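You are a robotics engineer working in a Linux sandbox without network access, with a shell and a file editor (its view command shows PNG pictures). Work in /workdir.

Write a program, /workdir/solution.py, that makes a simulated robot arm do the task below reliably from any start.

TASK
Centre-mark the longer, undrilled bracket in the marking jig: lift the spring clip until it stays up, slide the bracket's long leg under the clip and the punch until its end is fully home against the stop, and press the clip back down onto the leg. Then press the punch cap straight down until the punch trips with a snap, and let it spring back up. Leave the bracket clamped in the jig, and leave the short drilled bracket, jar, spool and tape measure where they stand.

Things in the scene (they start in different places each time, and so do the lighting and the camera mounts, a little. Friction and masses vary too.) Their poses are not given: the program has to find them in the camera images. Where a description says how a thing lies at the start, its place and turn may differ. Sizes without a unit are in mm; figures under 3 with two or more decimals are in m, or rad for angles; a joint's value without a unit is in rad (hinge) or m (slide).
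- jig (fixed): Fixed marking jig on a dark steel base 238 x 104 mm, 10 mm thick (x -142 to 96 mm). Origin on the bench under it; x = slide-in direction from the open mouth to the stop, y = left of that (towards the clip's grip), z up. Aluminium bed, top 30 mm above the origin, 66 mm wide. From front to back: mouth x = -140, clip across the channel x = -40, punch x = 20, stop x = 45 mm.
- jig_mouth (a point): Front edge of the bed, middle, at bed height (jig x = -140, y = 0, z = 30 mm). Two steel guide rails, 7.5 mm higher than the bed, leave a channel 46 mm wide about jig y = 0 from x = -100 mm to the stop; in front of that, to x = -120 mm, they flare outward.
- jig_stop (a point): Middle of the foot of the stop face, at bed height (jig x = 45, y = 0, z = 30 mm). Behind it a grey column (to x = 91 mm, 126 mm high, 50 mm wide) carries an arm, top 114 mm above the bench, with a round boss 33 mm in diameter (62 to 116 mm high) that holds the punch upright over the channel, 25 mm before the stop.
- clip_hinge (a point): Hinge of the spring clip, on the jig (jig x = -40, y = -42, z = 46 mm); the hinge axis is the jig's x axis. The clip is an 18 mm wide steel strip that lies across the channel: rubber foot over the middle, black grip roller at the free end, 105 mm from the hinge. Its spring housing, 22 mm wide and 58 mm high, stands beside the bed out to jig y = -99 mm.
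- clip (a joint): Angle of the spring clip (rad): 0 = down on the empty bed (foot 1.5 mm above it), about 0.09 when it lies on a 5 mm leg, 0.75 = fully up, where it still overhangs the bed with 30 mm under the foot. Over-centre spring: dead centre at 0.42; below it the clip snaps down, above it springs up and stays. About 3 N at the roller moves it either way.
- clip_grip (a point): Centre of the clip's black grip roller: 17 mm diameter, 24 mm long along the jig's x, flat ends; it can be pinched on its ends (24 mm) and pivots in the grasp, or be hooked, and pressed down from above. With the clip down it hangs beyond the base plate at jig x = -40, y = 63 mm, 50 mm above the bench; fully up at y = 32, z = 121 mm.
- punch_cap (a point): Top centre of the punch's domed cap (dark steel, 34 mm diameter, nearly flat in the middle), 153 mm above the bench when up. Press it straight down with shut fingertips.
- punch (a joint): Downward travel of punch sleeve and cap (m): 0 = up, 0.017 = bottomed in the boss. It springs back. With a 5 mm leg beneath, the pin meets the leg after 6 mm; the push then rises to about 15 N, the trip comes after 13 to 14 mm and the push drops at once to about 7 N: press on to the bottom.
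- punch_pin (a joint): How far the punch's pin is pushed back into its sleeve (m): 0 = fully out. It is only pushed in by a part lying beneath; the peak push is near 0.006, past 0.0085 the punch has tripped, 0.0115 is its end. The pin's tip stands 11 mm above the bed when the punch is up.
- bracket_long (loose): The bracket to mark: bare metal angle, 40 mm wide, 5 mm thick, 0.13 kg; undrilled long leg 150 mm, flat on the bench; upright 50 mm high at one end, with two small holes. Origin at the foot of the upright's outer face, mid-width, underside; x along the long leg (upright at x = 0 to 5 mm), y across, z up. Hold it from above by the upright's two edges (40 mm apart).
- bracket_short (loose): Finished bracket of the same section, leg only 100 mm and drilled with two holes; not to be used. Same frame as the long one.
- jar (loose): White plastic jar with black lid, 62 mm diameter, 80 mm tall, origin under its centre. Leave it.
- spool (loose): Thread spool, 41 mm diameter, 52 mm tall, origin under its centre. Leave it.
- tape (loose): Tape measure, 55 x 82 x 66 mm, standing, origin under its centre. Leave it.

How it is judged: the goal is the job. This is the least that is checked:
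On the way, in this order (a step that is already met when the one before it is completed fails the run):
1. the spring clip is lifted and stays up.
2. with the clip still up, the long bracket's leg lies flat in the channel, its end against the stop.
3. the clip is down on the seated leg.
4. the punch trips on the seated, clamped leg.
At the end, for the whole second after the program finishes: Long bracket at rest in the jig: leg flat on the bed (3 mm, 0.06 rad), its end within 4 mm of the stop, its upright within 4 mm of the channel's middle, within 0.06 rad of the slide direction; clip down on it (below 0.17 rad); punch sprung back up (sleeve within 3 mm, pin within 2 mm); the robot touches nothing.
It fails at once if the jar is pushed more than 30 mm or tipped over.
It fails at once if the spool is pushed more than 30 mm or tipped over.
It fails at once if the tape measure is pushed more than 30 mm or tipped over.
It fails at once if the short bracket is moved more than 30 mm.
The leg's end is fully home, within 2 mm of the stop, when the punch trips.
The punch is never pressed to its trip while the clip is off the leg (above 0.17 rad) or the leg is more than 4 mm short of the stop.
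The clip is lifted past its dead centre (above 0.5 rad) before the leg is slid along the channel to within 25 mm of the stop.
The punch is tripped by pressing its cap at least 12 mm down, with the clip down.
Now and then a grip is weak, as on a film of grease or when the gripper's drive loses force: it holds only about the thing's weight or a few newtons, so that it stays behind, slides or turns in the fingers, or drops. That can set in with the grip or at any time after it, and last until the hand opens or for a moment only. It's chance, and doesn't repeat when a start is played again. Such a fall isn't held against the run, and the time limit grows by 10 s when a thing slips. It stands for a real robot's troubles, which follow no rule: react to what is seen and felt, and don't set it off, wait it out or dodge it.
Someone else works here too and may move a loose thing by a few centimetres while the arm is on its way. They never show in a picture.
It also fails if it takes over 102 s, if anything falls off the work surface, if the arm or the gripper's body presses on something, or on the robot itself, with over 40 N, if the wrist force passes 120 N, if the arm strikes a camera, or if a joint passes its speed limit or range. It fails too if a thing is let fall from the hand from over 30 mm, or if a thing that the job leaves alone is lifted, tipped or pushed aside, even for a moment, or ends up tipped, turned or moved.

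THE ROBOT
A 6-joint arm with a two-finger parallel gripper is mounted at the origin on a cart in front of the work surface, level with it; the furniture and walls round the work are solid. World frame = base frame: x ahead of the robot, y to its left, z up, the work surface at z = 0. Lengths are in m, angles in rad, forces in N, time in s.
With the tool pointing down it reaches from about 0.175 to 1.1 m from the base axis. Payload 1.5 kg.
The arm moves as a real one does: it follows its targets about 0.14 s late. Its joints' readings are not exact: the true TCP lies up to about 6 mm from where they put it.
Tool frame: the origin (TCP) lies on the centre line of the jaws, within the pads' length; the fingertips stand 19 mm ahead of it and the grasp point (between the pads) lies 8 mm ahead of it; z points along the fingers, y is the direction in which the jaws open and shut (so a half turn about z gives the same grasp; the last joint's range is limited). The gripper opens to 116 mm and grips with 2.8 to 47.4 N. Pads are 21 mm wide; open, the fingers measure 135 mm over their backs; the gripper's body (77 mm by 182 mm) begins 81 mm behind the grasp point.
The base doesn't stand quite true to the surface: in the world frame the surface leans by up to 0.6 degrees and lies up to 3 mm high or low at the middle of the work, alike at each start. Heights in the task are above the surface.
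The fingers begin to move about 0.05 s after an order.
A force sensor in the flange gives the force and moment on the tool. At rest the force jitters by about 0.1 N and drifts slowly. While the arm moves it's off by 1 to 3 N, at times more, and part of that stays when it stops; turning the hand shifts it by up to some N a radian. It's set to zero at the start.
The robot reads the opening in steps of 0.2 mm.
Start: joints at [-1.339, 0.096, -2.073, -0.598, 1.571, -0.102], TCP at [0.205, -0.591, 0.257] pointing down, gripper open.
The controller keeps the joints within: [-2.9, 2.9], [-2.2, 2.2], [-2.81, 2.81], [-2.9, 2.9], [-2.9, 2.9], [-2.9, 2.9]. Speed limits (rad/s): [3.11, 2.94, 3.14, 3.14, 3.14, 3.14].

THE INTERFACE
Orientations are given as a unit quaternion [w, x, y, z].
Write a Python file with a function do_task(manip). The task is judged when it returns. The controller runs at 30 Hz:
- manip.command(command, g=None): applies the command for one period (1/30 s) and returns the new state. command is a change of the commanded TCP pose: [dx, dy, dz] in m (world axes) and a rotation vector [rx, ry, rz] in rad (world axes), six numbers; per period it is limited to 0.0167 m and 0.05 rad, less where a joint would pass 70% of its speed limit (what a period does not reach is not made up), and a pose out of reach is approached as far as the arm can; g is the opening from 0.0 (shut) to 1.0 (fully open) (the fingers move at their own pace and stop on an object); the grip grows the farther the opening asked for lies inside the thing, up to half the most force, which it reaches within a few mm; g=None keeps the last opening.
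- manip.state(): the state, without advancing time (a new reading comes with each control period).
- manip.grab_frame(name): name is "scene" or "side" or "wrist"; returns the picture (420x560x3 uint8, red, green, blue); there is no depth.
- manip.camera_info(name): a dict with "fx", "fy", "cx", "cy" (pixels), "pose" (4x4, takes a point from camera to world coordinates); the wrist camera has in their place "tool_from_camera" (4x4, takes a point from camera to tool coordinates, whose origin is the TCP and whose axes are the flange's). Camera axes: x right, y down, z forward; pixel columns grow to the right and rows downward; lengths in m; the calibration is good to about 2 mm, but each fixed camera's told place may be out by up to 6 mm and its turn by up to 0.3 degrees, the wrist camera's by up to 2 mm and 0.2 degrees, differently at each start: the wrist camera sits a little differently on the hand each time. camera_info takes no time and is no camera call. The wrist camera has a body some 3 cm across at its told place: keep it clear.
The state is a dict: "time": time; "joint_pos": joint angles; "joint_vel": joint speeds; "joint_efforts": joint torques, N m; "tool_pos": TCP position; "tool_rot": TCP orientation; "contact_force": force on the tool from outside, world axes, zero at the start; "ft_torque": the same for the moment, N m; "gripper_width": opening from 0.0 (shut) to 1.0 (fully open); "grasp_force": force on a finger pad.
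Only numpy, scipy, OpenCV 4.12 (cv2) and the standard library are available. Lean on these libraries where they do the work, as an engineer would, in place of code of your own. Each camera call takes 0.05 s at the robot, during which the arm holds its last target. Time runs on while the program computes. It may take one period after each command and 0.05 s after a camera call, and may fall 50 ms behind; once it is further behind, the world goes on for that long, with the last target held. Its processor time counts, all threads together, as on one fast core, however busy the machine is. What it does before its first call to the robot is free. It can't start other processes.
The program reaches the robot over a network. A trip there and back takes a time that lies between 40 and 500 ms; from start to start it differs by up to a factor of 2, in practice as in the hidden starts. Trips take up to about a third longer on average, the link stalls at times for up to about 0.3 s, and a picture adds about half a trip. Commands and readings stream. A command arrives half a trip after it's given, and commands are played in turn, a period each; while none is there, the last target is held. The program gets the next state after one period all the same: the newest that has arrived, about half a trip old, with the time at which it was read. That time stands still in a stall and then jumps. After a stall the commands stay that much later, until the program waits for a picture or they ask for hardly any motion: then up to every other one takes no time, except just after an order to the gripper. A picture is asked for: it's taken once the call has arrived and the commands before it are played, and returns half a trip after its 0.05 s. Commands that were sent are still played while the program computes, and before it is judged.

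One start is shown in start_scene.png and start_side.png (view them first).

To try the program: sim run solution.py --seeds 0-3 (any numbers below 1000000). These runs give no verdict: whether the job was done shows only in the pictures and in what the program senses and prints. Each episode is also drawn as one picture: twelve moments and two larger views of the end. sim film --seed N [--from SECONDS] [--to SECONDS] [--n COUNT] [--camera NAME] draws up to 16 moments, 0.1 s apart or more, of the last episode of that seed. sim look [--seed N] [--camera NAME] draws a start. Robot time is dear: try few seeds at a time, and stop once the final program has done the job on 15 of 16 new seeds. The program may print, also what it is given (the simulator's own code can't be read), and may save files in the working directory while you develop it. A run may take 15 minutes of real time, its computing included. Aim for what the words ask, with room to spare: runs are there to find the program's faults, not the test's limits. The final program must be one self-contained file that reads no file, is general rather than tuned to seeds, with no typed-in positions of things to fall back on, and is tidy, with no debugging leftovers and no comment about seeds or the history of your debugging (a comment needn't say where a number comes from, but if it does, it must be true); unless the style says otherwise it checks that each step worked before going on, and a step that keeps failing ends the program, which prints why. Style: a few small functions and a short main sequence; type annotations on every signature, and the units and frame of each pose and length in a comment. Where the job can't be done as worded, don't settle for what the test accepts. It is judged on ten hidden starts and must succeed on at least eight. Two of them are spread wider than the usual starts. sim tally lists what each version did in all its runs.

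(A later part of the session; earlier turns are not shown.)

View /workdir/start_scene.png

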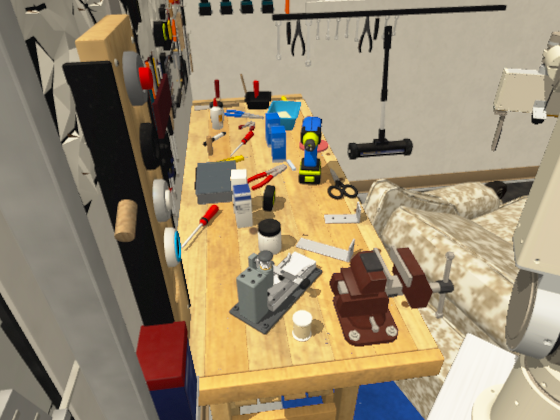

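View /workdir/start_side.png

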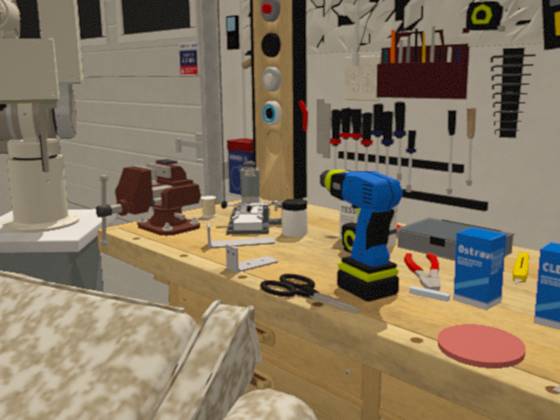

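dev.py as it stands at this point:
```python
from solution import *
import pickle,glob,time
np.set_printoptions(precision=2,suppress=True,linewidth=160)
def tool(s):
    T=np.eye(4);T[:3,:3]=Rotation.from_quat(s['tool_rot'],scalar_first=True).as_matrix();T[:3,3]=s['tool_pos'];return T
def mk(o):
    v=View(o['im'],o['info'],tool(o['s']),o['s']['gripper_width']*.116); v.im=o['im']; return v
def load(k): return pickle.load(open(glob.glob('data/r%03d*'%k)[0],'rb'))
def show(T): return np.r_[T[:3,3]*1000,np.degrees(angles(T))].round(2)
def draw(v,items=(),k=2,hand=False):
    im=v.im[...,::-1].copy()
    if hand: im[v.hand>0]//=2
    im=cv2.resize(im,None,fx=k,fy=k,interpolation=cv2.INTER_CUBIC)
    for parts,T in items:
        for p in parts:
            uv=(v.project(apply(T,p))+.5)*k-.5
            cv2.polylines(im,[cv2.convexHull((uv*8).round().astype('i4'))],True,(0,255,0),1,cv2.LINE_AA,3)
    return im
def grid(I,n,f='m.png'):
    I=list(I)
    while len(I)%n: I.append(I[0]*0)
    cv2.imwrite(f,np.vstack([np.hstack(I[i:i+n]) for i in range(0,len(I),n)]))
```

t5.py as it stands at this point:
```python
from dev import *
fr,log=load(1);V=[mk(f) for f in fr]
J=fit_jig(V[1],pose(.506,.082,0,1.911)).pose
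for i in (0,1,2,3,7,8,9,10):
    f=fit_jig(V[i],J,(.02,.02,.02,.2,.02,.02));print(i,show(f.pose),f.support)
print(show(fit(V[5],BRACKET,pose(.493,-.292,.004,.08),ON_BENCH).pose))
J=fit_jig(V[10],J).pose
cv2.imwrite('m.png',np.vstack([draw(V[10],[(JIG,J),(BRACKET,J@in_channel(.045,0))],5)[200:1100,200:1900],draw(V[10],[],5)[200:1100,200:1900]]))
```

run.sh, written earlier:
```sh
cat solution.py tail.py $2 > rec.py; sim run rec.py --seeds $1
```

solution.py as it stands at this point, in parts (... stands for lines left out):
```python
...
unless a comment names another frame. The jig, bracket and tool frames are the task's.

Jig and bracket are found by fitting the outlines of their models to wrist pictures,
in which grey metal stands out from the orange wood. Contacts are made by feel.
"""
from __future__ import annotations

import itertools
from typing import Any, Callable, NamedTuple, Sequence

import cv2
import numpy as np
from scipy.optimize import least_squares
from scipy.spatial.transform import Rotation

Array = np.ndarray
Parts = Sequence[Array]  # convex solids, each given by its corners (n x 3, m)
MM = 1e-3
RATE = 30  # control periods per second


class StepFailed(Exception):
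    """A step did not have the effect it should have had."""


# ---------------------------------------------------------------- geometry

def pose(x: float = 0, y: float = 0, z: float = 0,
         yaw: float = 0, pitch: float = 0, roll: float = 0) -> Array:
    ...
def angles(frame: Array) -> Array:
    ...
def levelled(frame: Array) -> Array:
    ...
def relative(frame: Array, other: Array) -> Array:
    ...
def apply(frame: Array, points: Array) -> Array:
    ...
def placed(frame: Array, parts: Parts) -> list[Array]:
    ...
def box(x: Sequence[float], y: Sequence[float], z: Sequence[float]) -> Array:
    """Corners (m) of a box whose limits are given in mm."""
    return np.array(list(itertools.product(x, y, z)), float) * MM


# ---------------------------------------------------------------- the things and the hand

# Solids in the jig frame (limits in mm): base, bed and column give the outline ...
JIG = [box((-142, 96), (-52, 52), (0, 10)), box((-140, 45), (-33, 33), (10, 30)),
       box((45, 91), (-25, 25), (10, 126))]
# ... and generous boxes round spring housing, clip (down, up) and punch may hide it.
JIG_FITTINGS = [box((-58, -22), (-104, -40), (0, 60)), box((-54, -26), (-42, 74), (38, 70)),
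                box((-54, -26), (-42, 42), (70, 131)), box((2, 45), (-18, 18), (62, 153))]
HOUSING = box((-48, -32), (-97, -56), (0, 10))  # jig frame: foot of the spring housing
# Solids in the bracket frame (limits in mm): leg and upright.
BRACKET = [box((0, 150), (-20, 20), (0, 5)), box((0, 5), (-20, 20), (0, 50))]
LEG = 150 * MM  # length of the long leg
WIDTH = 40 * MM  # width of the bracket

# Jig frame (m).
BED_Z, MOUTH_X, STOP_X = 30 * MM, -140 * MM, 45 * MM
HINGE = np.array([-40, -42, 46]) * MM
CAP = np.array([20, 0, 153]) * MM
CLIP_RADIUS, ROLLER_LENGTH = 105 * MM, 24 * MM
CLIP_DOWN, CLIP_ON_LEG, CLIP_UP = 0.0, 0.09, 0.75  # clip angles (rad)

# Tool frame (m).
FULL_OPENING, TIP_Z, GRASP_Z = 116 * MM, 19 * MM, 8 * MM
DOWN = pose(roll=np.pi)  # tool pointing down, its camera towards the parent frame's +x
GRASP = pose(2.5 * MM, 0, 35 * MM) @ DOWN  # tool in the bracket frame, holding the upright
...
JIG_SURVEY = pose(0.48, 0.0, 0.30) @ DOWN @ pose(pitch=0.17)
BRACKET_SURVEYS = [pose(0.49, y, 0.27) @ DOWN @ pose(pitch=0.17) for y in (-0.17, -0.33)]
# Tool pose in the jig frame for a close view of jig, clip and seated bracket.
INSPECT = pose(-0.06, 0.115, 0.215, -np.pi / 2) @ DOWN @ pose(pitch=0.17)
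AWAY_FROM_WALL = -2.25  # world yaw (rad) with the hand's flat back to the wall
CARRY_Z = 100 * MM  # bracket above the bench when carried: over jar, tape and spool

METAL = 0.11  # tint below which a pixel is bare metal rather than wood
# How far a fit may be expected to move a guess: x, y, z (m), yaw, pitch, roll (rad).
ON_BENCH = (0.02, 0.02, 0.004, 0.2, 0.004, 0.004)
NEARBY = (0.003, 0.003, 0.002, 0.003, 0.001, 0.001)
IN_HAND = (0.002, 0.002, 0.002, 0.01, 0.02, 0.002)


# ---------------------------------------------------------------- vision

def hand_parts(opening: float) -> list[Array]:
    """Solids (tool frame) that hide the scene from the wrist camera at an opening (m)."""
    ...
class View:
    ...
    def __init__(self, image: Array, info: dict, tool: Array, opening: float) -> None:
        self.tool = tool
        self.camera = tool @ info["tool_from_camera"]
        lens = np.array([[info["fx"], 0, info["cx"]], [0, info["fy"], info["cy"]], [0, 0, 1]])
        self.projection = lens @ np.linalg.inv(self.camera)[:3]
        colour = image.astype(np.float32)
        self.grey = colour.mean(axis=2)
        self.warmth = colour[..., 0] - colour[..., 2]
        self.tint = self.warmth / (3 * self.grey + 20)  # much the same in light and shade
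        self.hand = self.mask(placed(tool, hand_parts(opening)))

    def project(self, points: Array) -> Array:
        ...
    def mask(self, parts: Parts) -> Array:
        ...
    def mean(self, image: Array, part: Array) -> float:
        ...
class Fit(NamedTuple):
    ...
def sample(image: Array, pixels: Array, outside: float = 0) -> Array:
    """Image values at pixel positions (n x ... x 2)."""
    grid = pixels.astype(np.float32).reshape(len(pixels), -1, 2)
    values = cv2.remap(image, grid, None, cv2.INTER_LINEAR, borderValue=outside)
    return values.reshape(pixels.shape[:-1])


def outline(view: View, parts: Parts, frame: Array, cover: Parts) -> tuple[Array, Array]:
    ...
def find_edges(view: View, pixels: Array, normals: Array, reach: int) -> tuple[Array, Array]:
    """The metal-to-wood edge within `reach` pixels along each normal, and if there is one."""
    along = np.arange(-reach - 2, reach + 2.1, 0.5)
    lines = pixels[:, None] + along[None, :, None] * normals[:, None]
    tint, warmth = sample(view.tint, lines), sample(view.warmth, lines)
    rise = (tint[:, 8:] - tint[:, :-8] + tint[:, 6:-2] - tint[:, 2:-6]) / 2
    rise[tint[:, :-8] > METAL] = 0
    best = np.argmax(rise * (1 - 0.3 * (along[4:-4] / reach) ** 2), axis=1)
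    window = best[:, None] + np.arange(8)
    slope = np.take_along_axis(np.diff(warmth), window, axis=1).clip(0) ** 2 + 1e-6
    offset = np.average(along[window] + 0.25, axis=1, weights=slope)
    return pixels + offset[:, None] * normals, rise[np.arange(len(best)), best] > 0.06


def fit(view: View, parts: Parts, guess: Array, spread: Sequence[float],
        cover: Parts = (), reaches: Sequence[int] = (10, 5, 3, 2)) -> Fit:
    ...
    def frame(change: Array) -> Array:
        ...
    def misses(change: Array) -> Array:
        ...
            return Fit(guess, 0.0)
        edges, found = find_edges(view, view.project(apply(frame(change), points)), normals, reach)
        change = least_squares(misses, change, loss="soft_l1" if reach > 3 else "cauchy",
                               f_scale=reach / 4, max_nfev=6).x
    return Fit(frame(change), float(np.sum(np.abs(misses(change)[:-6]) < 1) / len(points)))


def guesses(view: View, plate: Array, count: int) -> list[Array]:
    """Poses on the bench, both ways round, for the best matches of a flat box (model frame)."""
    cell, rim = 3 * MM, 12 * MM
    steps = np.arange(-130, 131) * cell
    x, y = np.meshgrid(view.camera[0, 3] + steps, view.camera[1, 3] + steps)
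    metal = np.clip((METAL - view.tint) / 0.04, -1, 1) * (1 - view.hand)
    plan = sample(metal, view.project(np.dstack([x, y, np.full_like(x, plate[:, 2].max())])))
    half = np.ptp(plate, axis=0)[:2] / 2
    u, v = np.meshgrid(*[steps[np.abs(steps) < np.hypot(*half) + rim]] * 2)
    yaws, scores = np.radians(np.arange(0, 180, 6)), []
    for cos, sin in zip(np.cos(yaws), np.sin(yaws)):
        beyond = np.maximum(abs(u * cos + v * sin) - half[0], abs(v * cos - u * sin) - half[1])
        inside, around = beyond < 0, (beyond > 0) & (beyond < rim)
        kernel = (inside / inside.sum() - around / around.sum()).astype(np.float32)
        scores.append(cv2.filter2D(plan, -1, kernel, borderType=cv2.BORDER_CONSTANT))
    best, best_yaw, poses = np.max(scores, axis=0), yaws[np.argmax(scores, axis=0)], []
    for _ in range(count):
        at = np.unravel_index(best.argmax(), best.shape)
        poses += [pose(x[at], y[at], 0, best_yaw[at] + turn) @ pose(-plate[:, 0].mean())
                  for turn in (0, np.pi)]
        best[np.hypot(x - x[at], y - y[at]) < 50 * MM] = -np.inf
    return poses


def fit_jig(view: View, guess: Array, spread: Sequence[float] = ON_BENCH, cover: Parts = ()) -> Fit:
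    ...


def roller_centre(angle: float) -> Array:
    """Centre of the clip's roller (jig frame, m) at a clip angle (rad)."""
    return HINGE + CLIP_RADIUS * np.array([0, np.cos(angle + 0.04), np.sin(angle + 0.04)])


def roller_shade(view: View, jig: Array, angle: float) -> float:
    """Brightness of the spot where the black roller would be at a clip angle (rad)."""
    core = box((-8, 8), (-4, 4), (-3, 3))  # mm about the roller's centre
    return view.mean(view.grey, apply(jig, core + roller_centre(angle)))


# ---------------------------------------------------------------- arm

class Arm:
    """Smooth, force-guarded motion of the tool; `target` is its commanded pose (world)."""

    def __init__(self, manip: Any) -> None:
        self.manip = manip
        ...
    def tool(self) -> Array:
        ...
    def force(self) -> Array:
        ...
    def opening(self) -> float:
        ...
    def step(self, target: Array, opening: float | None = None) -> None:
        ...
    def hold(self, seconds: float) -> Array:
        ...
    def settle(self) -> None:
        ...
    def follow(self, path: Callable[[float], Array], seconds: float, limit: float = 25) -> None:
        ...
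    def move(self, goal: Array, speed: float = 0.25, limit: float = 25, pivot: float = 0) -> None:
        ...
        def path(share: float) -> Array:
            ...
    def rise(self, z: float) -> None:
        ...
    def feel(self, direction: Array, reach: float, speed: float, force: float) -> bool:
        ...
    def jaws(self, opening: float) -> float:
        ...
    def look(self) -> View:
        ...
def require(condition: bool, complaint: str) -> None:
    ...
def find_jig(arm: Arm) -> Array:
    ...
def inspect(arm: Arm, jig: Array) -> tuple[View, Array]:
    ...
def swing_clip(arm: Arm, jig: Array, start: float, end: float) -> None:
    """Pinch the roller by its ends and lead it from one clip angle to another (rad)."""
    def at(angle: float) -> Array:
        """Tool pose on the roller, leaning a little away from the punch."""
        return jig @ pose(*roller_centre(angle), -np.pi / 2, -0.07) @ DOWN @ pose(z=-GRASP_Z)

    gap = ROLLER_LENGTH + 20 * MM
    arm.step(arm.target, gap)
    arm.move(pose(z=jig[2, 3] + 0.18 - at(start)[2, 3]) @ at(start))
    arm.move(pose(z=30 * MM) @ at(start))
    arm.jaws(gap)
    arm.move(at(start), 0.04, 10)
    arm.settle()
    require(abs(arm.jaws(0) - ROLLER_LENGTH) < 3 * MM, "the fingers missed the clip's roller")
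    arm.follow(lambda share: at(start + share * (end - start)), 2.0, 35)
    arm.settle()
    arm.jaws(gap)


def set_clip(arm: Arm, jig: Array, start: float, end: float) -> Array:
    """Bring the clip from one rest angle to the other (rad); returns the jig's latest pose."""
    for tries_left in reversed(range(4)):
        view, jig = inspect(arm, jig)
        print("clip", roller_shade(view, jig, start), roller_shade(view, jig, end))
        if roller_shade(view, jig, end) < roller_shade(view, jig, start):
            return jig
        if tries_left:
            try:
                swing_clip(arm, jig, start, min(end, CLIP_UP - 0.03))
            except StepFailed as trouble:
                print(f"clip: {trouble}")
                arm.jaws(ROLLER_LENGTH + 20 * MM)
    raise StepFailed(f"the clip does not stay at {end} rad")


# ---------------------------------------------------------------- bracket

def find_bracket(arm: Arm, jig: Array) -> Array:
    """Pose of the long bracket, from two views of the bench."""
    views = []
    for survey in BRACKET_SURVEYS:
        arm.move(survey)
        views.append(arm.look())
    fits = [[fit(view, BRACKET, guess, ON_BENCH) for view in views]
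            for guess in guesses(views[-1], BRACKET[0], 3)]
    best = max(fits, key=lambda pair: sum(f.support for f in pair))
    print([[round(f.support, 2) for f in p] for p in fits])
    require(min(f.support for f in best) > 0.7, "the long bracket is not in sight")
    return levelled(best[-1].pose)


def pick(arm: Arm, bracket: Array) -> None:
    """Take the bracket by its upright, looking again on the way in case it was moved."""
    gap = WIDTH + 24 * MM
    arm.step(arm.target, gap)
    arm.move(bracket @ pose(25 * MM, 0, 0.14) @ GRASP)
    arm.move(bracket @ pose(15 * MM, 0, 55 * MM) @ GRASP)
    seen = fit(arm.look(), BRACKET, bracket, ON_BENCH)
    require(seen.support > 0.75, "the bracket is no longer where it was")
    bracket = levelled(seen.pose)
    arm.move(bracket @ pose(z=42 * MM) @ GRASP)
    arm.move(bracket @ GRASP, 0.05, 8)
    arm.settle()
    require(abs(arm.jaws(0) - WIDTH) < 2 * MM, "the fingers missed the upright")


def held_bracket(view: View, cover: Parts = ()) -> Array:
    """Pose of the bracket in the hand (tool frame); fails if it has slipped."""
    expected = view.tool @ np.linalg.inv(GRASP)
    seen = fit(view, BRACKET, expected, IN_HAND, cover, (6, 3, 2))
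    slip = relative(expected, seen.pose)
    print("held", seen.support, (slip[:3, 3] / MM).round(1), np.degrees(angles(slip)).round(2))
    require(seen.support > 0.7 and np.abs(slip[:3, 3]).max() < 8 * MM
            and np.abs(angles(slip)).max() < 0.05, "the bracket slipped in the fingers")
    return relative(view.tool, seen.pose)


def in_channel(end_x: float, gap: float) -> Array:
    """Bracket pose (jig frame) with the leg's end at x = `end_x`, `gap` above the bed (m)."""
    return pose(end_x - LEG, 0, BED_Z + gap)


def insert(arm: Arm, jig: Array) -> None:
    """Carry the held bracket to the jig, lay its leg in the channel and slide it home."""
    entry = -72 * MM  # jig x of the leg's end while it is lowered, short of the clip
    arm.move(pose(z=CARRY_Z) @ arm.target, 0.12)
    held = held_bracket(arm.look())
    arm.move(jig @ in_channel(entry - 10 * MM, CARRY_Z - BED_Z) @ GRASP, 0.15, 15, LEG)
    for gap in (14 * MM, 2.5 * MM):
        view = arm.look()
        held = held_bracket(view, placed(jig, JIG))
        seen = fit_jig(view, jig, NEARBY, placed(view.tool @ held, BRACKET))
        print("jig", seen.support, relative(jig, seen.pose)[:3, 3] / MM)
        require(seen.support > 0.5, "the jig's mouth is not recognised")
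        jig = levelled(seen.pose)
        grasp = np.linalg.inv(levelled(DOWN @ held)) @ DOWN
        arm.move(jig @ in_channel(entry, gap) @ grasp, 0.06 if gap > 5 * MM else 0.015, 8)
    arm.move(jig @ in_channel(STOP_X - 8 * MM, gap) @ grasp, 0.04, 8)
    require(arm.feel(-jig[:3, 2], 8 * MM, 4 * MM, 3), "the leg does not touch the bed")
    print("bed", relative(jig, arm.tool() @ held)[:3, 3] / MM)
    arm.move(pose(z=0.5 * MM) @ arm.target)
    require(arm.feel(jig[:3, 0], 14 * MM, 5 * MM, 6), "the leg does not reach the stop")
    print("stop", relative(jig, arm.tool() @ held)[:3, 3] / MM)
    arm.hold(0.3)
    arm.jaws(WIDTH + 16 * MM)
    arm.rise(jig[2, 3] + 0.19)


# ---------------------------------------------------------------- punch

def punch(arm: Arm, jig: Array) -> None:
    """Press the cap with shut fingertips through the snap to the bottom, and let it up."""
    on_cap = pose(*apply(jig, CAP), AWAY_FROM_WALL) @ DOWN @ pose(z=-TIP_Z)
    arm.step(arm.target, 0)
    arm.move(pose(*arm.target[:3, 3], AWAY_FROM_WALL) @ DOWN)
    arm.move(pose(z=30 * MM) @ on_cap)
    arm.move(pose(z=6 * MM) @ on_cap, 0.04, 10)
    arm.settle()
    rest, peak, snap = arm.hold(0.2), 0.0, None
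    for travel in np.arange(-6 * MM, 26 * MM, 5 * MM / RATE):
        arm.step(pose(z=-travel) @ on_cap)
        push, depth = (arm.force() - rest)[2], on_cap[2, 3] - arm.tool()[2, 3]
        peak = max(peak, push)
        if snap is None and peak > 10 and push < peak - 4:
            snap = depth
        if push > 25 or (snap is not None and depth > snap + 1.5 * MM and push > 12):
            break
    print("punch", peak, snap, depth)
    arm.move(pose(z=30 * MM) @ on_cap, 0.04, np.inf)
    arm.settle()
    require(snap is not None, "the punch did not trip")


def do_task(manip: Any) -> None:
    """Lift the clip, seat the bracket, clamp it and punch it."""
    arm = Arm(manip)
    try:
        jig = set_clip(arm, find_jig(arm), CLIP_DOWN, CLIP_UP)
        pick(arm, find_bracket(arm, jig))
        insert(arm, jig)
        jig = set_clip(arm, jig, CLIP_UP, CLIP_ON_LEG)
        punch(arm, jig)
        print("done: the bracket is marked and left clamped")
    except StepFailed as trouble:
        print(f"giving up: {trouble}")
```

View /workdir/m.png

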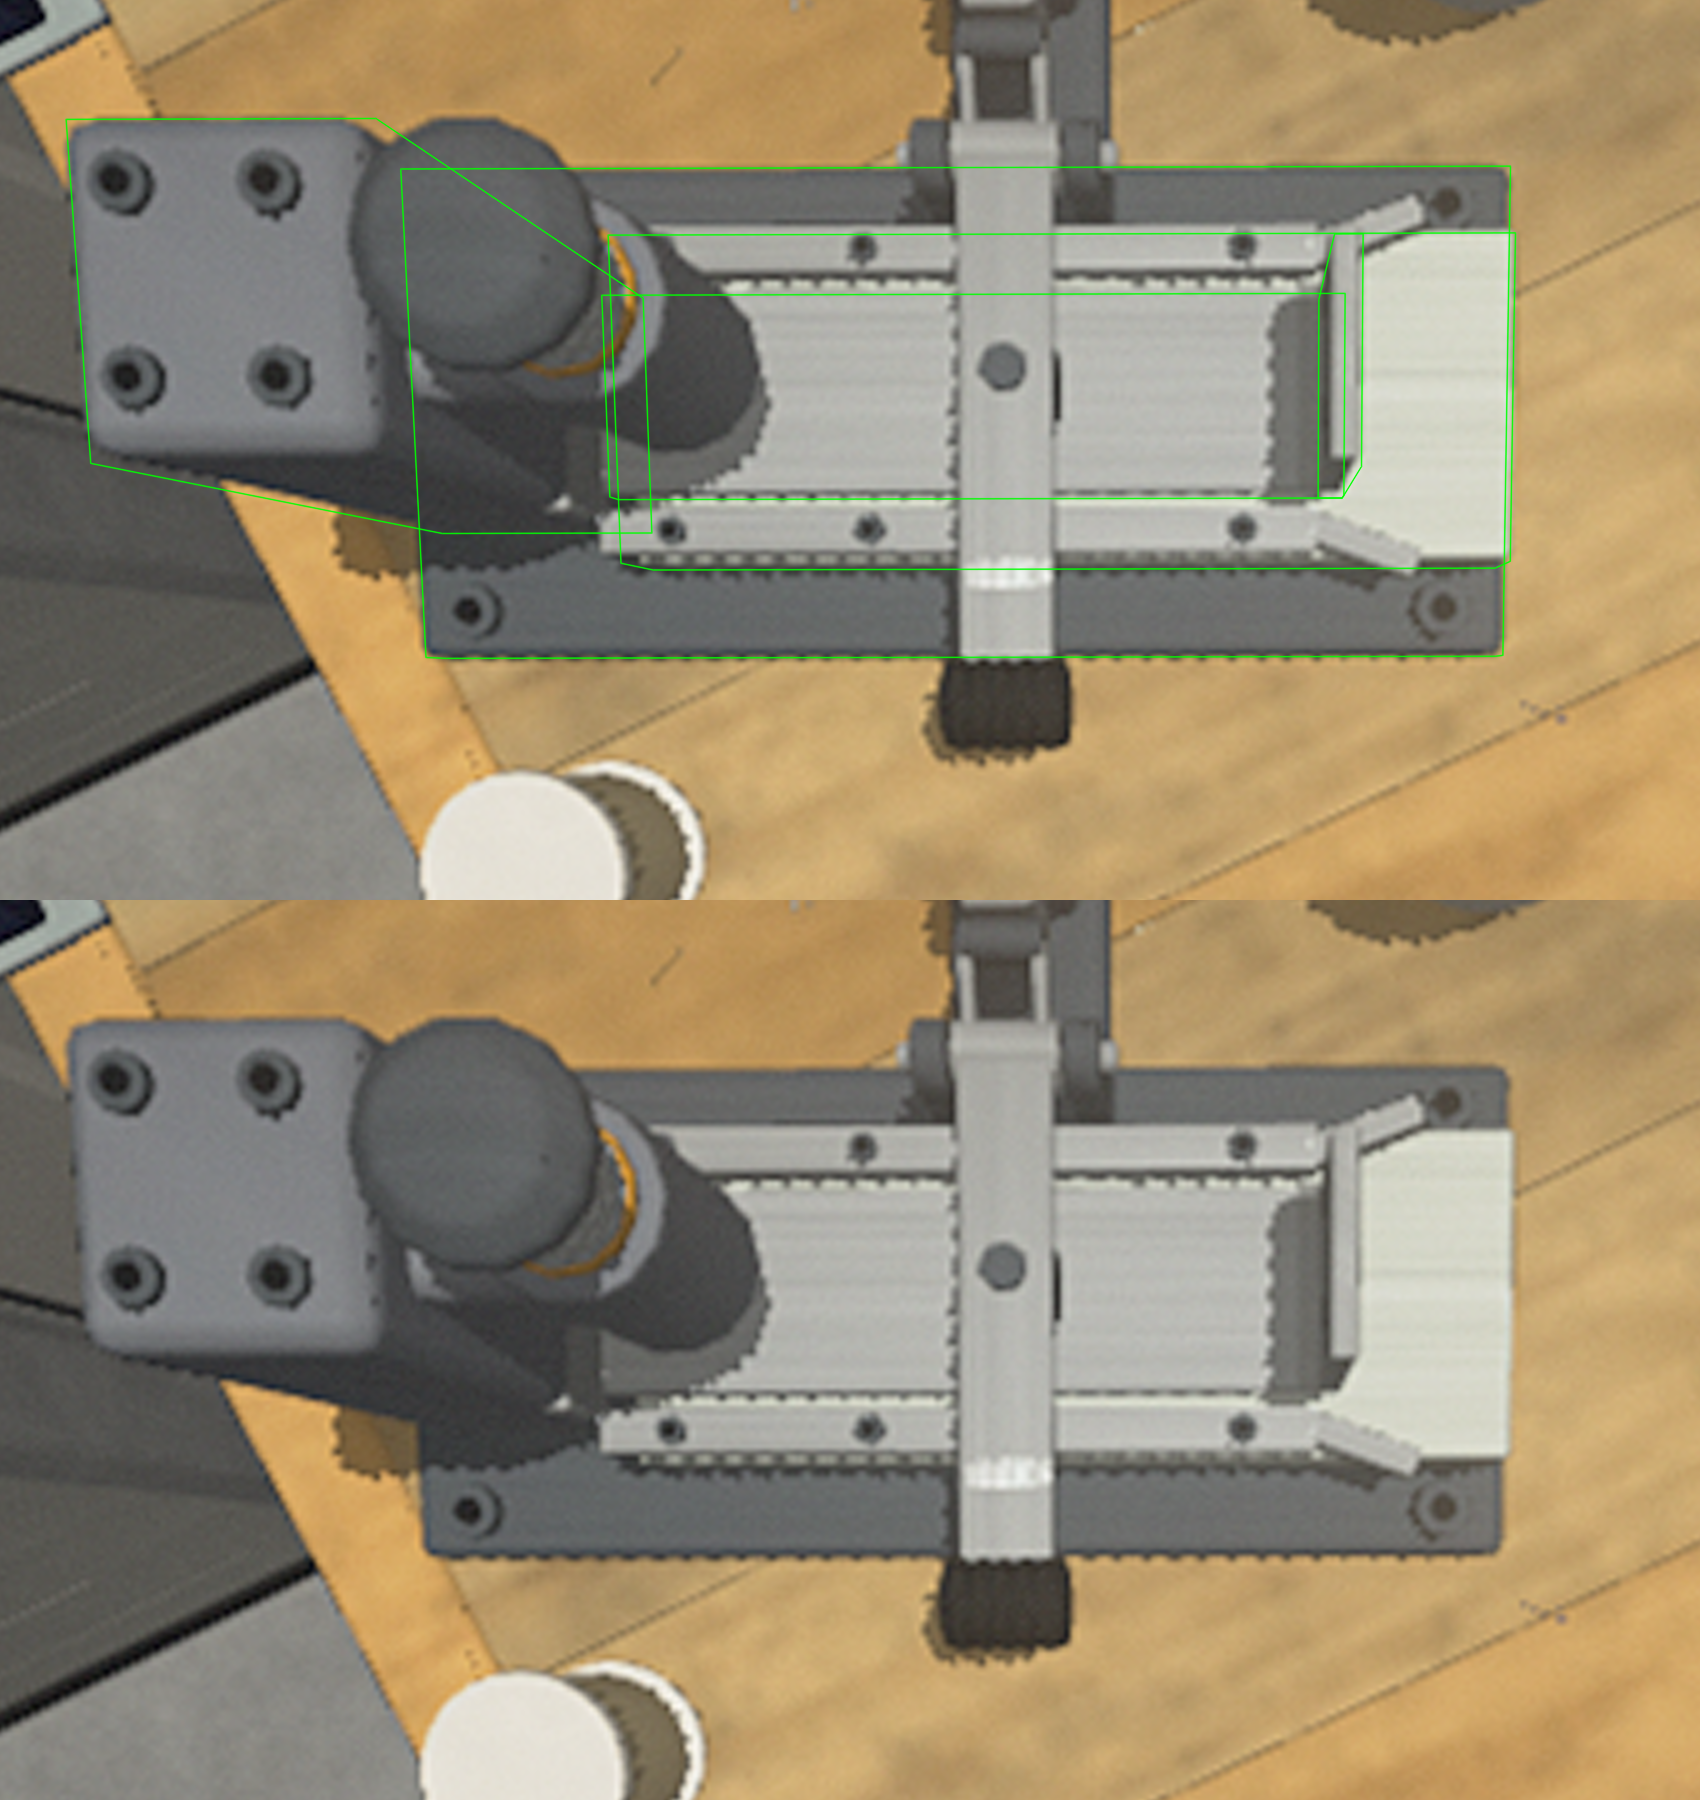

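```bash
cd /workdir; cat > t5.py <<'E'
from dev import *
import solution as S
fr,log=load(1);V=[mk(f) for f in fr]
J0=fit_jig(V[1],pose(.506,.082,0,1.911)).pose
for gam in (1,2.2):
  for v in V:
    c=(v.im/255.).astype('f4')**gam; v.warmth=c[...,0]-c[...,2]
  for name,JJ in [('orig',list(JIG)),('round',[box((-142, 96), (-52, 52), (1, 8.5)), box((-140, 45), (-33, 33), (10, 29.5)),box((46, 90), (-24, 24), (10, 124))]),('nocol',[box((-142, 96), (-52, 52), (1, 8.5)), box((-140, 45), (-33, 33), (10, 29.5))])]:
    print(gam,name)
    for i in (0,1,2,7,8,9):
        f=fit(V[i],JJ,J0,(.02,.02,.02,.2,.004,.004),placed(J0,JIG_FITTINGS+([JIG[2]] if name=='nocol' else []))+(placed(V[i].tool@np.linalg.inv(GRASP),BRACKET) if i in (7,8) else []));print(i,show(f.pose),round(f.support,2))
  for i in (3,4,5): print('br',show(fit(V[i],BRACKET,pose(.493,-.292,.004,.08),(.02,.02,.02,.2,.004,.004)).pose))
def scan(v,J):
    xs=np.arange(-205,-95,.25)*MM; ys=np.linspace(-15,15,16)*MM
    X,Y=np.meshgrid(xs,ys,indexing='ij')
    p=np.log(cv2.remap(v.im.astype('f4')+10,v.project(apply(J,np.dstack([X,Y,0*X+.08]))).astype('f4'),None,1))
    g=np.linalg.norm(np.median(p[6:]-p[:-6],axis=1),axis=1); x=xs[3:-3]
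    s=np.sqrt(g[:-20]*g[20:]); k=s.argmax(); return x[k]*1000,s[k]
for i in (1,2,9,10): print(i,scan(V[i],fit_jig(V[i],J0).pose))
E
python3 t5.py
```

```text
1 orig
0 [506.67  81.46   0.39 109.51  -0.05  -0.68] 0.92
1 [504.71  80.73  -0.46 109.49  -0.01  -0.93] 0.72
2 [504.87  80.86  -0.23 109.39   0.01  -0.98] 0.73
7 [505.57  78.79   0.5  109.44   0.01  -0.93] 0.97
8 [505.92  78.68   0.78 109.42   0.03  -0.93] 0.96
9 [505.7   80.76   0.24 109.41   0.03  -1.03] 0.72
1 round
0 [506.61  81.48   1.99 109.52  -0.01  -0.16] 0.92
1 [504.49  80.84   1.43 109.53   0.04  -0.38] 0.75
2 [504.55  80.97   1.85 109.39   0.43  -0.38] 0.78
7 [505.57  78.67   2.02 109.44   0.01  -0.93] 0.95
8 [505.9   78.63   2.28 109.42   0.02  -0.93] 0.96
9 [505.5   80.86   2.07 109.48   0.06  -0.47] 0.76
1 nocol
0 [506.64  81.46   1.71 109.52  -0.04  -0.93] 1.0
1 [504.57  80.83   1.1  109.52  -0.02  -0.89] 0.86
2 [504.72  80.95   1.34 109.43  -0.    -0.88] 0.86
7 [505.57  78.67   2.02 109.44   0.01  -0.93] 0.95
8 [505.9   78.63   2.28 109.42   0.02  -0.93] 0.96
9 [505.61  80.83   1.72 109.44   0.01  -0.88] 0.85
br [ 492.84 -292.27    7.57    4.57   -0.01   -0.02]
br [ 491.64 -293.28    7.01    4.8    -0.05    0.  ]
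br [ 491.6  -293.19    4.98    4.78   -0.     -0.03]
2.2 orig
0 [506.73  81.31   1.74 109.49  -0.07  -0.69] 0.92
1 [504.55  80.69   0.19 109.53  -0.02  -0.9 ] 0.72
2 [504.7   80.79   0.42 109.43   0.    -0.92] 0.75
7 [505.61  78.65   1.4  109.47   0.01  -0.93] 0.96
8 [505.98  78.59   1.4  109.43   0.02  -0.93] 0.96
9 [505.58  80.71   0.81 109.45   0.04  -0.96] 0.72
2.2 round
0 [506.65  81.36   3.68 109.5    0.01  -0.18] 0.93
1 [504.26  80.82   2.38 109.5    0.44  -0.32] 0.78
2 [504.36  80.91   2.6  109.42   0.55  -0.28] 0.81
7 [505.62  78.54   2.91 109.47   0.01  -0.93] 0.95
8 [505.96  78.54   2.9  109.44   0.02  -0.93] 0.96
9 [505.2   80.82   3.07 109.44   0.59  -0.32] 0.78
2.2 nocol
0 [506.68  81.35   3.4  109.51  -0.    -0.93] 1.0
1 [504.32  80.84   2.17 109.53   0.1   -0.92] 0.85
2 [504.45  80.92   2.43 109.4    0.33  -0.91] 0.88
7 [505.62  78.54   2.91 109.47   0.01  -0.93] 0.95
8 [505.96  78.54   2.9  109.44   0.02  -0.93] 0.96
9 [505.33  80.82   2.73 109.44   0.36  -0.9 ] 0.86
br [ 492.82 -291.94    8.05    4.59    0.02   -0.03]
br [ 491.53 -293.35    7.77    4.78   -0.02    0.  ]
br [ 491.64 -293.17    5.05    4.79    0.01   -0.01]
1 (np.float64(-136.0), np.float32(0.05267222))
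2 (np.float64(-136.5), np.float32(0.066204436))
9 (np.float64(-104.5), np.float32(0.57563394))
10 (np.float64(-104.75), np.float32(0.6397246))
```

```bash
cd /workdir; python3 - <<'E'
s=open('solution.py').read()
def rep(a,b):
    global s
    assert s.count(a)==1,a
    s=s.replace(a,b)
rep('''base, bed and column give the outline ...
JIG = [box((-142, 96), (-52, 52), (0, 10)), box((-140, 45), (-33, 33), (10, 30)),
       box((45, 91), (-25, 25), (10, 126))]''','''base, bed and column, a little smaller than
# they are for their rounded edges, give the outline ...
JIG = [box((-142, 96), (-52, 52), (1, 8.5)), box((-140, 45), (-33, 33), (10, 29.5)),
       box((46, 90), (-24, 24), (10, 124))]''')
rep('''        colour = image.astype(np.float32)
        self.grey = colour.mean(axis=2)
        self.warmth = colour[..., 0] - colour[..., 2]
        self.tint = self.warmth / (3 * self.grey + 20)  # much the same in light and shade
''','''        self.colour = image.astype(np.float32)
        red, green, blue = cv2.split(self.colour)
        self.grey = (red + green + blue) / 3
        self.tint = (red - blue) / (3 * self.grey + 20)  # much the same in light and shade
        self.warmth = (red / 255) ** 2.2 - (blue / 255) ** 2.2  # linear in light, for edges
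''')
rep("** 2 + 1e-6","** 2 + 1e-12")
rep("return values.reshape(pixels.shape[:-1])","return values.reshape(pixels.shape[:-1] + image.shape[2:])")
rep('''def guesses(view: View, plate: Array, count: int) -> list[Array]:
    """Poses on the bench, both ways round, for the best matches of a flat box (model frame)."""''','''def guesses(view: View, plate: Array, count: int, cover: Parts = ()) -> list[Array]:
    """Poses on the bench, both ways round, for the best matches of a flat box (model
    frame) with the metal in the picture, leaving out the solids `cover` (world)."""''')
rep("* (1 - view.hand)\n","* (1 - (view.hand | view.mask(cover)))\n")
a=s.index('def roller_shade');b=s.index('# ---------------------------------------------------------------- arm')
s=s[:a]+'''def clip_is_up(view: View, jig: Array) -> bool:
    """Whether the black roller is seen at its upper rather than its lower rest."""
    core = box((-8, 8), (-4, 4), (-3, 3))  # mm about the roller's centre
    up, down = (view.mean(view.grey, apply(jig, core + roller_centre(angle)))
                for angle in (CLIP_UP, CLIP_ON_LEG / 2))
    print("clip", round(up), round(down))
    return up < down


def shortfall(view: View, jig: Array) -> float | None:
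    """How far (m) a bracket lying in the channel is short of the stop, or None if there is
    none. It shows by the two edges of its upright's top, 5 mm apart."""
    pitch = 0.25 * MM
    x, y = np.meshgrid(np.arange(-0.205, -0.092, pitch), np.linspace(-15, 15, 16) * MM)
    top = apply(jig, np.dstack([x, y, np.full_like(x, BED_Z + UPRIGHT)]))
    shade = np.log(sample(view.colour, view.project(top)) + 10)
    edge = np.linalg.norm(np.median(shade[:, 6:] - shade[:, :-6], axis=0), axis=1)
    apart = round(THICKNESS / pitch)
    both = np.sqrt(edge[:-apart] * edge[apart:])
    print("channel", both.max(), (STOP_X - LEG - x[0, both.argmax() + 3]) / MM)
    return float(STOP_X - LEG - x[0, both.argmax() + 3]) if both.max() > 0.2 else None


def is_drilled(view: View, bracket: Array) -> bool:
    """Whether the leg of a bracket at this pose shows holes."""
    closed = cv2.morphologyEx(view.grey, cv2.MORPH_CLOSE, np.ones((11, 11), np.uint8))
    middle = apply(bracket, box((30, 85), (-5, 5), (5,)))
    return view.mean(view.grey < 0.5 * closed, middle) > 0.015


def at_rest(bracket: Array, jig: Array) -> Array:
    """The bracket's pose with its leg on the bench, or leaning on the jig if it reaches it."""
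    flat = pose(*bracket[:2, 3], jig[2, 3], angles(bracket)[0])
    along, across = np.meshgrid(np.arange(50 * MM, LEG, MM), [-WIDTH / 2, 0, WIDTH / 2])
    under = apply(relative(jig, flat), np.dstack([along, across, 0 * along]))[..., :2]
    slope = 0.0
    for part in JIG[:2]:
        low, high = part.min(axis=0), part.max(axis=0)
        over = np.all((under > low[:2]) & (under < high[:2]), axis=2)
        slope = max(slope, np.max(over * high[2] / along))
    return flat @ pose(pitch=-np.arctan(slope))


'''+s[b:]
rep('''LEG = 150 * MM  # length of the long leg
WIDTH = 40 * MM  # width of the bracket
''','''LEG, UPRIGHT, WIDTH, THICKNESS = 150 * MM, 50 * MM, 40 * MM, 5 * MM
''')
rep('''HINGE = np''','''ENTRY_X = -72 * MM  # the leg's end while it is lowered into the channel, short of the clip
HOME = 1.5 * MM  # the most by which a seated leg may seem short of the stop
HINGE = np''')
rep("CLIP_RADIUS, ROLLER_LENGTH = 105 * MM, 24 * MM","CLIP_RADIUS, ROLLER_LENGTH, PUNCH_STROKE = 105 * MM, 24 * MM, 17 * MM")
rep("0.2, 0.004, 0.004)\n","0.2, 0.004, 0.004)\nLEANING = (0.02, 0.02, 0.002, 0.2, 0.03, 0.03)\n")
rep('''    arm.move(pose(z=30 * MM) @ at(start))
    arm.jaws(gap)
''','''    arm.move(pose(z=30 * MM) @ at(start))
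    arm.jaws(gap)
''')
rep('''    require(abs(arm.jaws(0) - ROLLER_LENGTH) < 3 * MM, "the fingers missed the clip's roller")
''','''    arm.step(arm.target, ROLLER_LENGTH - 1.6 * MM)  # a light pinch lets the roller pivot
    arm.hold(0.5)
''')
a=s.index('def set_clip')
s=s[:a]+'''# ---------------------------------------------------------------- bracket

def fit_bracket(view: View, guess: Array, jig: Array) -> Fit:
    """Fit the long bracket, on the bench or leaning on the jig, near a guessed pose."""
    seen = fit(view, BRACKET, at_rest(guess, jig), ON_BENCH, placed(jig, JIG))
    resting = at_rest(seen.pose, jig)
    if angles(resting)[1] < -0.01:
        return fit(view, BRACKET, resting, LEANING, placed(jig, JIG))
    return Fit(levelled(seen.pose), seen.support)


def find_bracket(arm: Arm, jig: Array) -> Array:
    """Pose of the long, undrilled bracket, from two views of the bench."""
    views = []
    for survey in BRACKET_SURVEYS:
        arm.move(survey)
        views.append(arm.look())
    for view, other in (views[::-1], views):
        found = []
        for guess in guesses(view, BRACKET[0], 3, placed(jig, JIG + JIG_FITTINGS)):
            seen = fit_bracket(view, guess, jig)
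            if seen.support > 0.7 and not is_drilled(view, seen.pose):
                found.append(Fit(seen.pose, seen.support + fit_bracket(other, seen.pose, jig).support))
        print("found", [round(f.support, 2) for f in found])
        if found:
            return max(found, key=lambda f: f.support).pose
    raise StepFailed("the long bracket is not in sight")


def approach(arm: Arm, bracket: Array, jig: Array) -> Array:
    """Bring the open hand over the upright and look again, in case the bracket was moved."""
    arm.step(arm.target, WIDTH + 24 * MM)
    arm.move(bracket @ pose(25 * MM, 0, 0.14) @ GRASP)
    arm.move(bracket @ pose(15 * MM, 0, 55 * MM) @ GRASP)
    seen = fit_bracket(arm.look(), bracket, jig)
    print("close", seen.support, seen.pose[:3, 3] / MM, np.degrees(angles(seen.pose)))
    require(seen.support > 0.7, "the bracket is no longer where it was")
    return seen.pose


def grip(arm: Arm, bracket: Array) -> None:
    """Take the bracket by the edges of its upright, from just above it."""
    arm.move(bracket @ pose(z=42 * MM) @ GRASP)
    arm.move(bracket @ GRASP, 0.04, 8)
    arm.settle()
    require(abs(arm.jaws(0) - WIDTH) < 2 * MM, "the fingers missed the upright")


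def holding(arm: Arm) -> bool:
    """Whether the upright is between the fingers."""
    return abs(arm.opening() - WIDTH) < 3 * MM


def held_bracket(arm: Arm, view: View, jig: Array) -> Array:
    """Pose of the bracket in the hand (tool frame); fails if it has slipped."""
    require(holding(arm), "the bracket slid out of the fingers")
    expected = view.tool @ np.linalg.inv(GRASP)
    seen = fit(view, BRACKET, expected, IN_HAND, placed(jig, JIG), (6, 3, 2))
    slip = relative(expected, seen.pose)
    print("held", seen.support, (slip[:3, 3] / MM).round(1), np.degrees(angles(slip)).round(2))
    require(seen.support > 0.6 and np.abs(slip[:3, 3]).max() < 8 * MM
            and np.abs(angles(slip)).max() < 0.06, "the bracket slipped in the fingers")
    return relative(view.tool, seen.pose)


def in_channel(end_x: float, gap: float) -> Array:
    """Bracket pose (jig frame) with the leg's end at x = `end_x`, `gap` above the bed (m)."""
    return pose(end_x - LEG, 0, BED_Z + gap)


def over_jig(bracket: Array, jig: Array) -> bool:
    """Whether the leg's end is above the jig."""
    x, y, _ = (relative(jig, bracket) @ pose(LEG))[:3, 3]
    return x > MOUTH_X and abs(y) < 60 * MM


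def carry(arm: Arm, bracket: Array, jig: Array) -> None:
    """Lift the gripped bracket from its pose and bring its leg above the channel."""
    if over_jig(bracket, jig):
        arm.move(pose(*bracket[:2, 3], jig[2, 3] + BED_Z + 14 * MM, angles(bracket)[0]) @ GRASP, 0.05, 15)
        arm.move(jig @ in_channel(ENTRY_X, 14 * MM) @ GRASP, 0.05, 15, LEG)
        return
    arm.move(pose(z=20 * MM) @ arm.target, 0.05)
    held_bracket(arm, arm.look(), jig)
    arm.move(pose(z=CARRY_Z) @ bracket @ GRASP, 0.12)
    arm.move(jig @ in_channel(ENTRY_X - 10 * MM, CARRY_Z - BED_Z) @ GRASP, 0.15, 15, LEG)


def lay_in_channel(arm: Arm, jig: Array) -> tuple[Array, Array]:
    """Lower the leg between the rails, seeing leg and jig together in each picture.
    Returns the jig's pose and the tool's pose in the bracket frame as seen from here."""
    for gap, speed in ((14 * MM, 0.06), (GLIDE, 0.015)):
        view = arm.look()
        held = held_bracket(arm, view, jig)
        seen = fit_jig(view, jig, NEARBY, placed(view.tool @ held, BRACKET))
        print("jig", seen.support, relative(jig, seen.pose)[:3, 3] / MM)
        require(seen.support > 0.5, "the jig's mouth is not recognised")
        jig, grasp = levelled(seen.pose), np.linalg.inv(levelled(DOWN @ held)) @ DOWN
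        arm.move(jig @ in_channel(ENTRY_X, gap) @ grasp, speed, 8)
    return jig, grasp


def slide_home(arm: Arm, jig: Array, grasp: Array) -> None:
    """Slide the leg along the channel, set it on the bed and push it against the stop.
    `grasp` is the tool's pose in the bracket frame."""
    arm.move(jig @ in_channel(STOP_X - 7 * MM, GLIDE) @ grasp, 0.04, 8)
    require(holding(arm), "the bracket slid out of the fingers")
    require(arm.feel(-jig[:3, 2], 8 * MM, 4 * MM, 3), "the leg does not touch the bed")
    print("bed", relative(jig, arm.tool() @ np.linalg.inv(grasp))[:3, 3] / MM)
    require(arm.feel(jig[:3, 0], 14 * MM, 5 * MM, 6), "the leg does not reach the stop")
    print("stop", relative(jig, arm.tool() @ np.linalg.inv(grasp))[:3, 3] / MM)
    arm.hold(0.2)
    arm.jaws(WIDTH + 16 * MM)


def put_down(arm: Arm, origin: Array, jig: Array) -> None:
    """Set a badly held bracket on the jig if it is low above it, else at the pose `origin`."""
    bracket = arm.target @ np.linalg.inv(GRASP)
    height = bracket[2, 3] - jig[2, 3]
    if over_jig(bracket, jig) and height < BED_Z + 25 * MM:
        height -= BED_Z
    else:
        arm.move(pose(z=bracket[2, 3] - origin[2, 3]) @ origin @ GRASP, 0.12, 25, LEG)
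    arm.move(pose(z=-max(height - 6 * MM, 0)) @ arm.target, 0.05, 20)
    arm.feel(-jig[:3, 2], 9 * MM, 6 * MM, 6)


def load_bracket(arm: Arm, jig: Array) -> None:
    """Fetch the long bracket and seat it in the jig."""
    bracket = approach(arm, find_bracket(arm, jig), jig)
    grip(arm, bracket)
    try:
        carry(arm, bracket, jig)
        slide_home(arm, *lay_in_channel(arm, jig))
    except StepFailed:
        if holding(arm):
            put_down(arm, bracket, jig)
        raise


def reseat_bracket(arm: Arm, jig: Array, short_by: float) -> None:
    """Take a bracket that lies `short_by` (m) from the stop and slide it home."""
    bracket = jig @ in_channel(STOP_X - short_by, 0)
    arm.step(arm.target, WIDTH + 16 * MM)
    arm.move(bracket @ pose(z=0.15) @ GRASP)
    grip(arm, bracket)
    arm.move(pose(z=GLIDE) @ arm.target)
    slide_home(arm, jig, GRASP)


# ---------------------------------------------------------------- punch

def punch(arm: Arm, jig: Array) -> None:
    """Press the cap with shut fingertips through the snap to the bottom, and let it up."""
    on_cap = pose(*apply(jig, CAP), AWAY_FROM_WALL) @ DOWN @ pose(z=-TIP_Z)
    arm.step(arm.target, 0)
    arm.move(pose(*arm.target[:3, 3], AWAY_FROM_WALL) @ DOWN)
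    arm.move(pose(z=30 * MM) @ on_cap)
    arm.move(pose(z=6 * MM) @ on_cap, 0.04, 10)
    arm.settle()
    rest, peak, snapped, bottomed = arm.hold(0.2), 0.0, False, False
    while not bottomed and on_cap[2, 3] - arm.target[2, 3] < PUNCH_STROKE + 10 * MM:
        arm.step(pose(z=-(1.5 if snapped else 5) * MM / RATE) @ arm.target)
        push = (arm.force() - rest)[2]
        peak = max(peak, push)
        bottomed = push > (peak - 2 if snapped else 28)
        snapped = snapped or (peak > 10 and push < peak - 4)
    bottom = pose(z=arm.tool()[2, 3] - on_cap[2, 3]) @ on_cap
    print("punch", peak, snapped, (on_cap[2, 3] - bottom[2, 3]) / MM)
    arm.step(bottom)
    pushes = []
    for lift in (PUNCH_STROKE - 4 * MM, PUNCH_STROKE + 15 * MM):
        arm.move(pose(z=lift) @ bottom, 0.03, np.inf)
        arm.settle()
        pushes.append(arm.hold(0.3)[2])
    print("spring", pushes[0] - pushes[1])
    require(snapped, "the punch did not trip")
    if pushes[0] - pushes[1] < 0.5:
        print("warning: the cap was not felt to follow the fingers up")


# ---------------------------------------------------------------- main sequence

def next_step(arm: Arm, view: View, jig: Array) -> tuple[str, Callable[[], None]]:
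    """What is to be done next, going by how clip and bracket are seen to lie."""
    up, short_by = clip_is_up(view, jig), shortfall(view, jig)
    if short_by is not None and short_by < HOME:
        if up:
            return "close the clip", lambda: swing_clip(arm, jig, CLIP_UP, CLIP_ON_LEG)
        return "punch", lambda: punch(arm, jig)
    if not up:
        start = CLIP_DOWN if short_by is None else CLIP_ON_LEG
        return "lift the clip", lambda: swing_clip(arm, jig, start, CLIP_UP - 0.03)
    if short_by is None:
        return "load the bracket", lambda: load_bracket(arm, jig)
    return "reseat the bracket", lambda: reseat_bracket(arm, jig, short_by)


def mark_bracket(arm: Arm) -> None:
    """Inspect the jig and do the step that is due, until the punch has tripped."""
    jig, tries, trouble = find_jig(arm), Counter(), ""
    while True:
        view, jig = inspect(arm, jig)
        name, step = next_step(arm, view, jig)
        require(tries[name] < MAX_TRIES, f"cannot {name}: {trouble}")
        tries[name] += 1
        print(name)
        try:
            step()
            if name == "punch":
                return
            trouble = "it is not seen to have worked"
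        except StepFailed as failure:
            trouble = str(failure)
            print(f"  {trouble}")
            arm.jaws(min(arm.opening() + 20 * MM, WIDTH + 24 * MM))


def do_task(manip: Any) -> None:
    """Lift the clip, seat the long bracket, clamp it and punch it."""
    try:
        mark_bracket(Arm(manip))
        print("done: the bracket is marked and left clamped")
    except StepFailed as failure:
        print(f"giving up: {failure}")
'''
rep("HOME = 1.5","GLIDE = 2 * MM  # gap aimed at between leg and bed while sliding\nHOME = 1.5")
rep("import itertools\n","import itertools\nfrom collections import Counter\n")
rep("per second\n","per second\nMAX_TRIES = 4  # of any one step\n")
rep('''        bottomed = push > (peak - 2 if snapped else 28)
''','''        bottomed = push > (14 if snapped and low < 11 else 28)
''') if 0 else None
rep('''    rest, peak, snapped, bottomed = arm.hold(0.2), 0.0, False, False
''','''    rest, peak, push, snapped, bottomed = arm.hold(0.2), 0.0, 0.0, False, False
''')
rep('''        push = (arm.force() - rest)[2]
        peak = max(peak, push)
        bottomed = push > (peak - 2 if snapped else 28)
''','''        before, push = push, (arm.force() - rest)[2]
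        peak = max(peak, push)
        bottomed = push > (max(before + 0.3, peak - 3) if snapped else 28)
''')
open('solution.py','w').write(s)
E
sh run.sh 2-4
```

```text
seed 2: ran (86.6 s, 1.57 s of it while the program computed)
  peaks (forces smoothed over 0.04 s; joint_speed as a share of its limit): {'wrist_N': 33.71, 'joint_speed': 0.44}; upsets: ['bracket_long was moved 19 mm at 23.6 s']
  printed:
    4.7 clip 208 45
    4.7 channel 0.26688635 32.49999999999993
    4.7 lift the clip
    12.9 clip 173 160
    12.9 channel 0.20122232 34.249999999999936
    12.9 lift the clip
    21.0 clip 40 159
    21.0 channel 0.23191504 31.74999999999993
    21.0 reseat the bracket
    25.6   the fingers missed the upright
    29.2 clip 41 160
    29.2 channel 0.21302477 33.99999999999993
    29.2 reseat the bracket
    34.0   the fingers missed the upright
    37.6 clip 40 160
    37.6 channel 0.17106307 31.99999999999993
    37.6 load the bracket
    40.8 found [1.88, 1.77]
    42.8 close 0.7783505154639175 [ 599.45 -322.4     6.24] [-0.91  0.    0.  ]
    46.4 held 0.9788359788359788 [ 0.9 -1.  -1.5] [ 1.19  0.2  -0.01]
    49.5 held 0.6916666666666667 [ 0.8 -0.9 -1.5] [ 1.13  0.   -0.  ]
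    49.6 jig 0.9714285714285714 [-1.27 -1.92 -1.47]
    51.1 held 0.7345132743362832 [ 1.2 -0.9 -1.4] [ 1.12 -0.02  0.  ]
    51.1 jig 0.963302752293578 [-0.56 -0.46 -0.09]
    56.2 bed [-112.48   -0.94   31.22]
    60.0 stop [-103.96   -1.08   31.25]
    63.8 clip 41 164
    63.8 channel 0.97348785 -0.7500000000000978
    63.8 close the clip
    71.7 clip 192 42
    71.7 channel 0.92830807 -0.7500000000000978
    71.7 punch
    82.0 punch 15.466806095918717 True 17.605584446072076
    85.1 spring 7.118022125159555
    85.1 done: the bracket is marked and left clamped
    /workdir/data/r004_914.pk
seed 3: ran (62.18 s, 1.07 s of it while the program computed)
  peaks (forces smoothed over 0.04 s; joint_speed as a share of its limit): {'wrist_N': 24.76, 'joint_speed': 0.4}; upsets: ['bracket_long was moved 25 mm at 13.2 s']
  printed:
    4.4 clip 221 57
    4.4 channel 0.06129296 31.24999999999993
    4.4 lift the clip
    12.5 clip 52 156
    12.5 channel 0.056793623 30.74999999999993
    12.5 load the bracket
    15.8 found [1.32, 1.92]
    17.7 close 0.9951456310679612 [ 504.25 -255.1     5.58] [-13.2   0.    0. ]
    21.0 held 0.9893617021276596 [ 1.1 -0.4 -1.4] [ 0.06 -0.22 -0.  ]
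    24.4 held 0.975 [ 1.  -0.4 -1.2] [ 0.05 -0.06 -0.  ]
    24.4 jig 0.970873786407767 [-0.05 -0.3  -0.86]
    25.9 held 0.9464285714285714 [ 1.  -0.4 -1.2] [ 0.08 -0.05 -0.  ]
    25.9 jig 0.9629629629629629 [-0.51 -0.29 -0.03]
    31.1 bed [-112.82   -1.45   30.98]
    34.9 stop [-103.98   -2.5    31.  ]
    38.6 clip 52 156
    38.6 channel 0.92078364 -5.250000000000102
    38.6 close the clip
    46.5 clip 210 55
    46.5 channel 0.7973031 -5.750000000000102
    46.5 punch
    57.6 punch 15.771205451229386 True 18.311507336841505
    60.7 spring 6.977456299936063
    60.7 done: the bracket is marked and left clamped
    /workdir/data/r002_914.pk
seed 4: ran (58.67 s, 0.64 s of it while the program computed)
  peaks (forces smoothed over 0.04 s; joint_speed as a share of its limit): {'wrist_N': 19.0, 'joint_speed': 0.43}
  printed:
    4.3 clip 205 52
    4.3 channel 0.07548634 31.49999999999993
    4.3 lift the clip
    12.6 clip 51 158
    12.6 channel 0.063298576 30.49999999999993
    12.6 load the bracket
    15.7 found [1.98, 1.72, 1.62]
    17.8 close 0.9904761904761905 [ 614.37 -288.71    4.04] [32.76  0.    0.  ]
    21.1 held 0.9946524064171123 [ 1.8 -0.7 -0.5] [ 0.6   0.08 -0.  ]
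    23.9 held 0.847457627118644 [-0.4 -0.6 -0.8] [ 0.63  0.09 -0.  ]
    23.9 jig 0.9523809523809523 [-1.13  0.29 -1.27]
    25.4 held 0.9090909090909091 [ 1.7 -0.6 -0.8] [ 0.6   0.11 -0.  ]
    25.4 jig 0.944954128440367 [ 0.06 -0.39 -0.17]
    30.3 bed [-112.4    -0.2    30.89]
    33.1 stop [-103.62   -0.12   31.7 ]
    36.9 clip 50 158
    36.9 channel 0.86059797 -5.250000000000102
    36.9 close the clip
    44.1 clip 199 52
    44.1 channel 0.7391687 0.24999999999990308
    44.1 punch
    53.9 punch 15.78032779949611 True 16.40349894775267
    57.2 spring 7.3699289872759834
    57.2 done: the bracket is marked and left clamped
    /workdir/data/r003_914.pk
seed 2 drawn, picture: /workdir/pics/film_6_2.png
seed 3 drawn, picture: /workdir/pics/film_6_3.png
seed 4 drawn, picture: /workdir/pics/film_6_4.png
3 run
```

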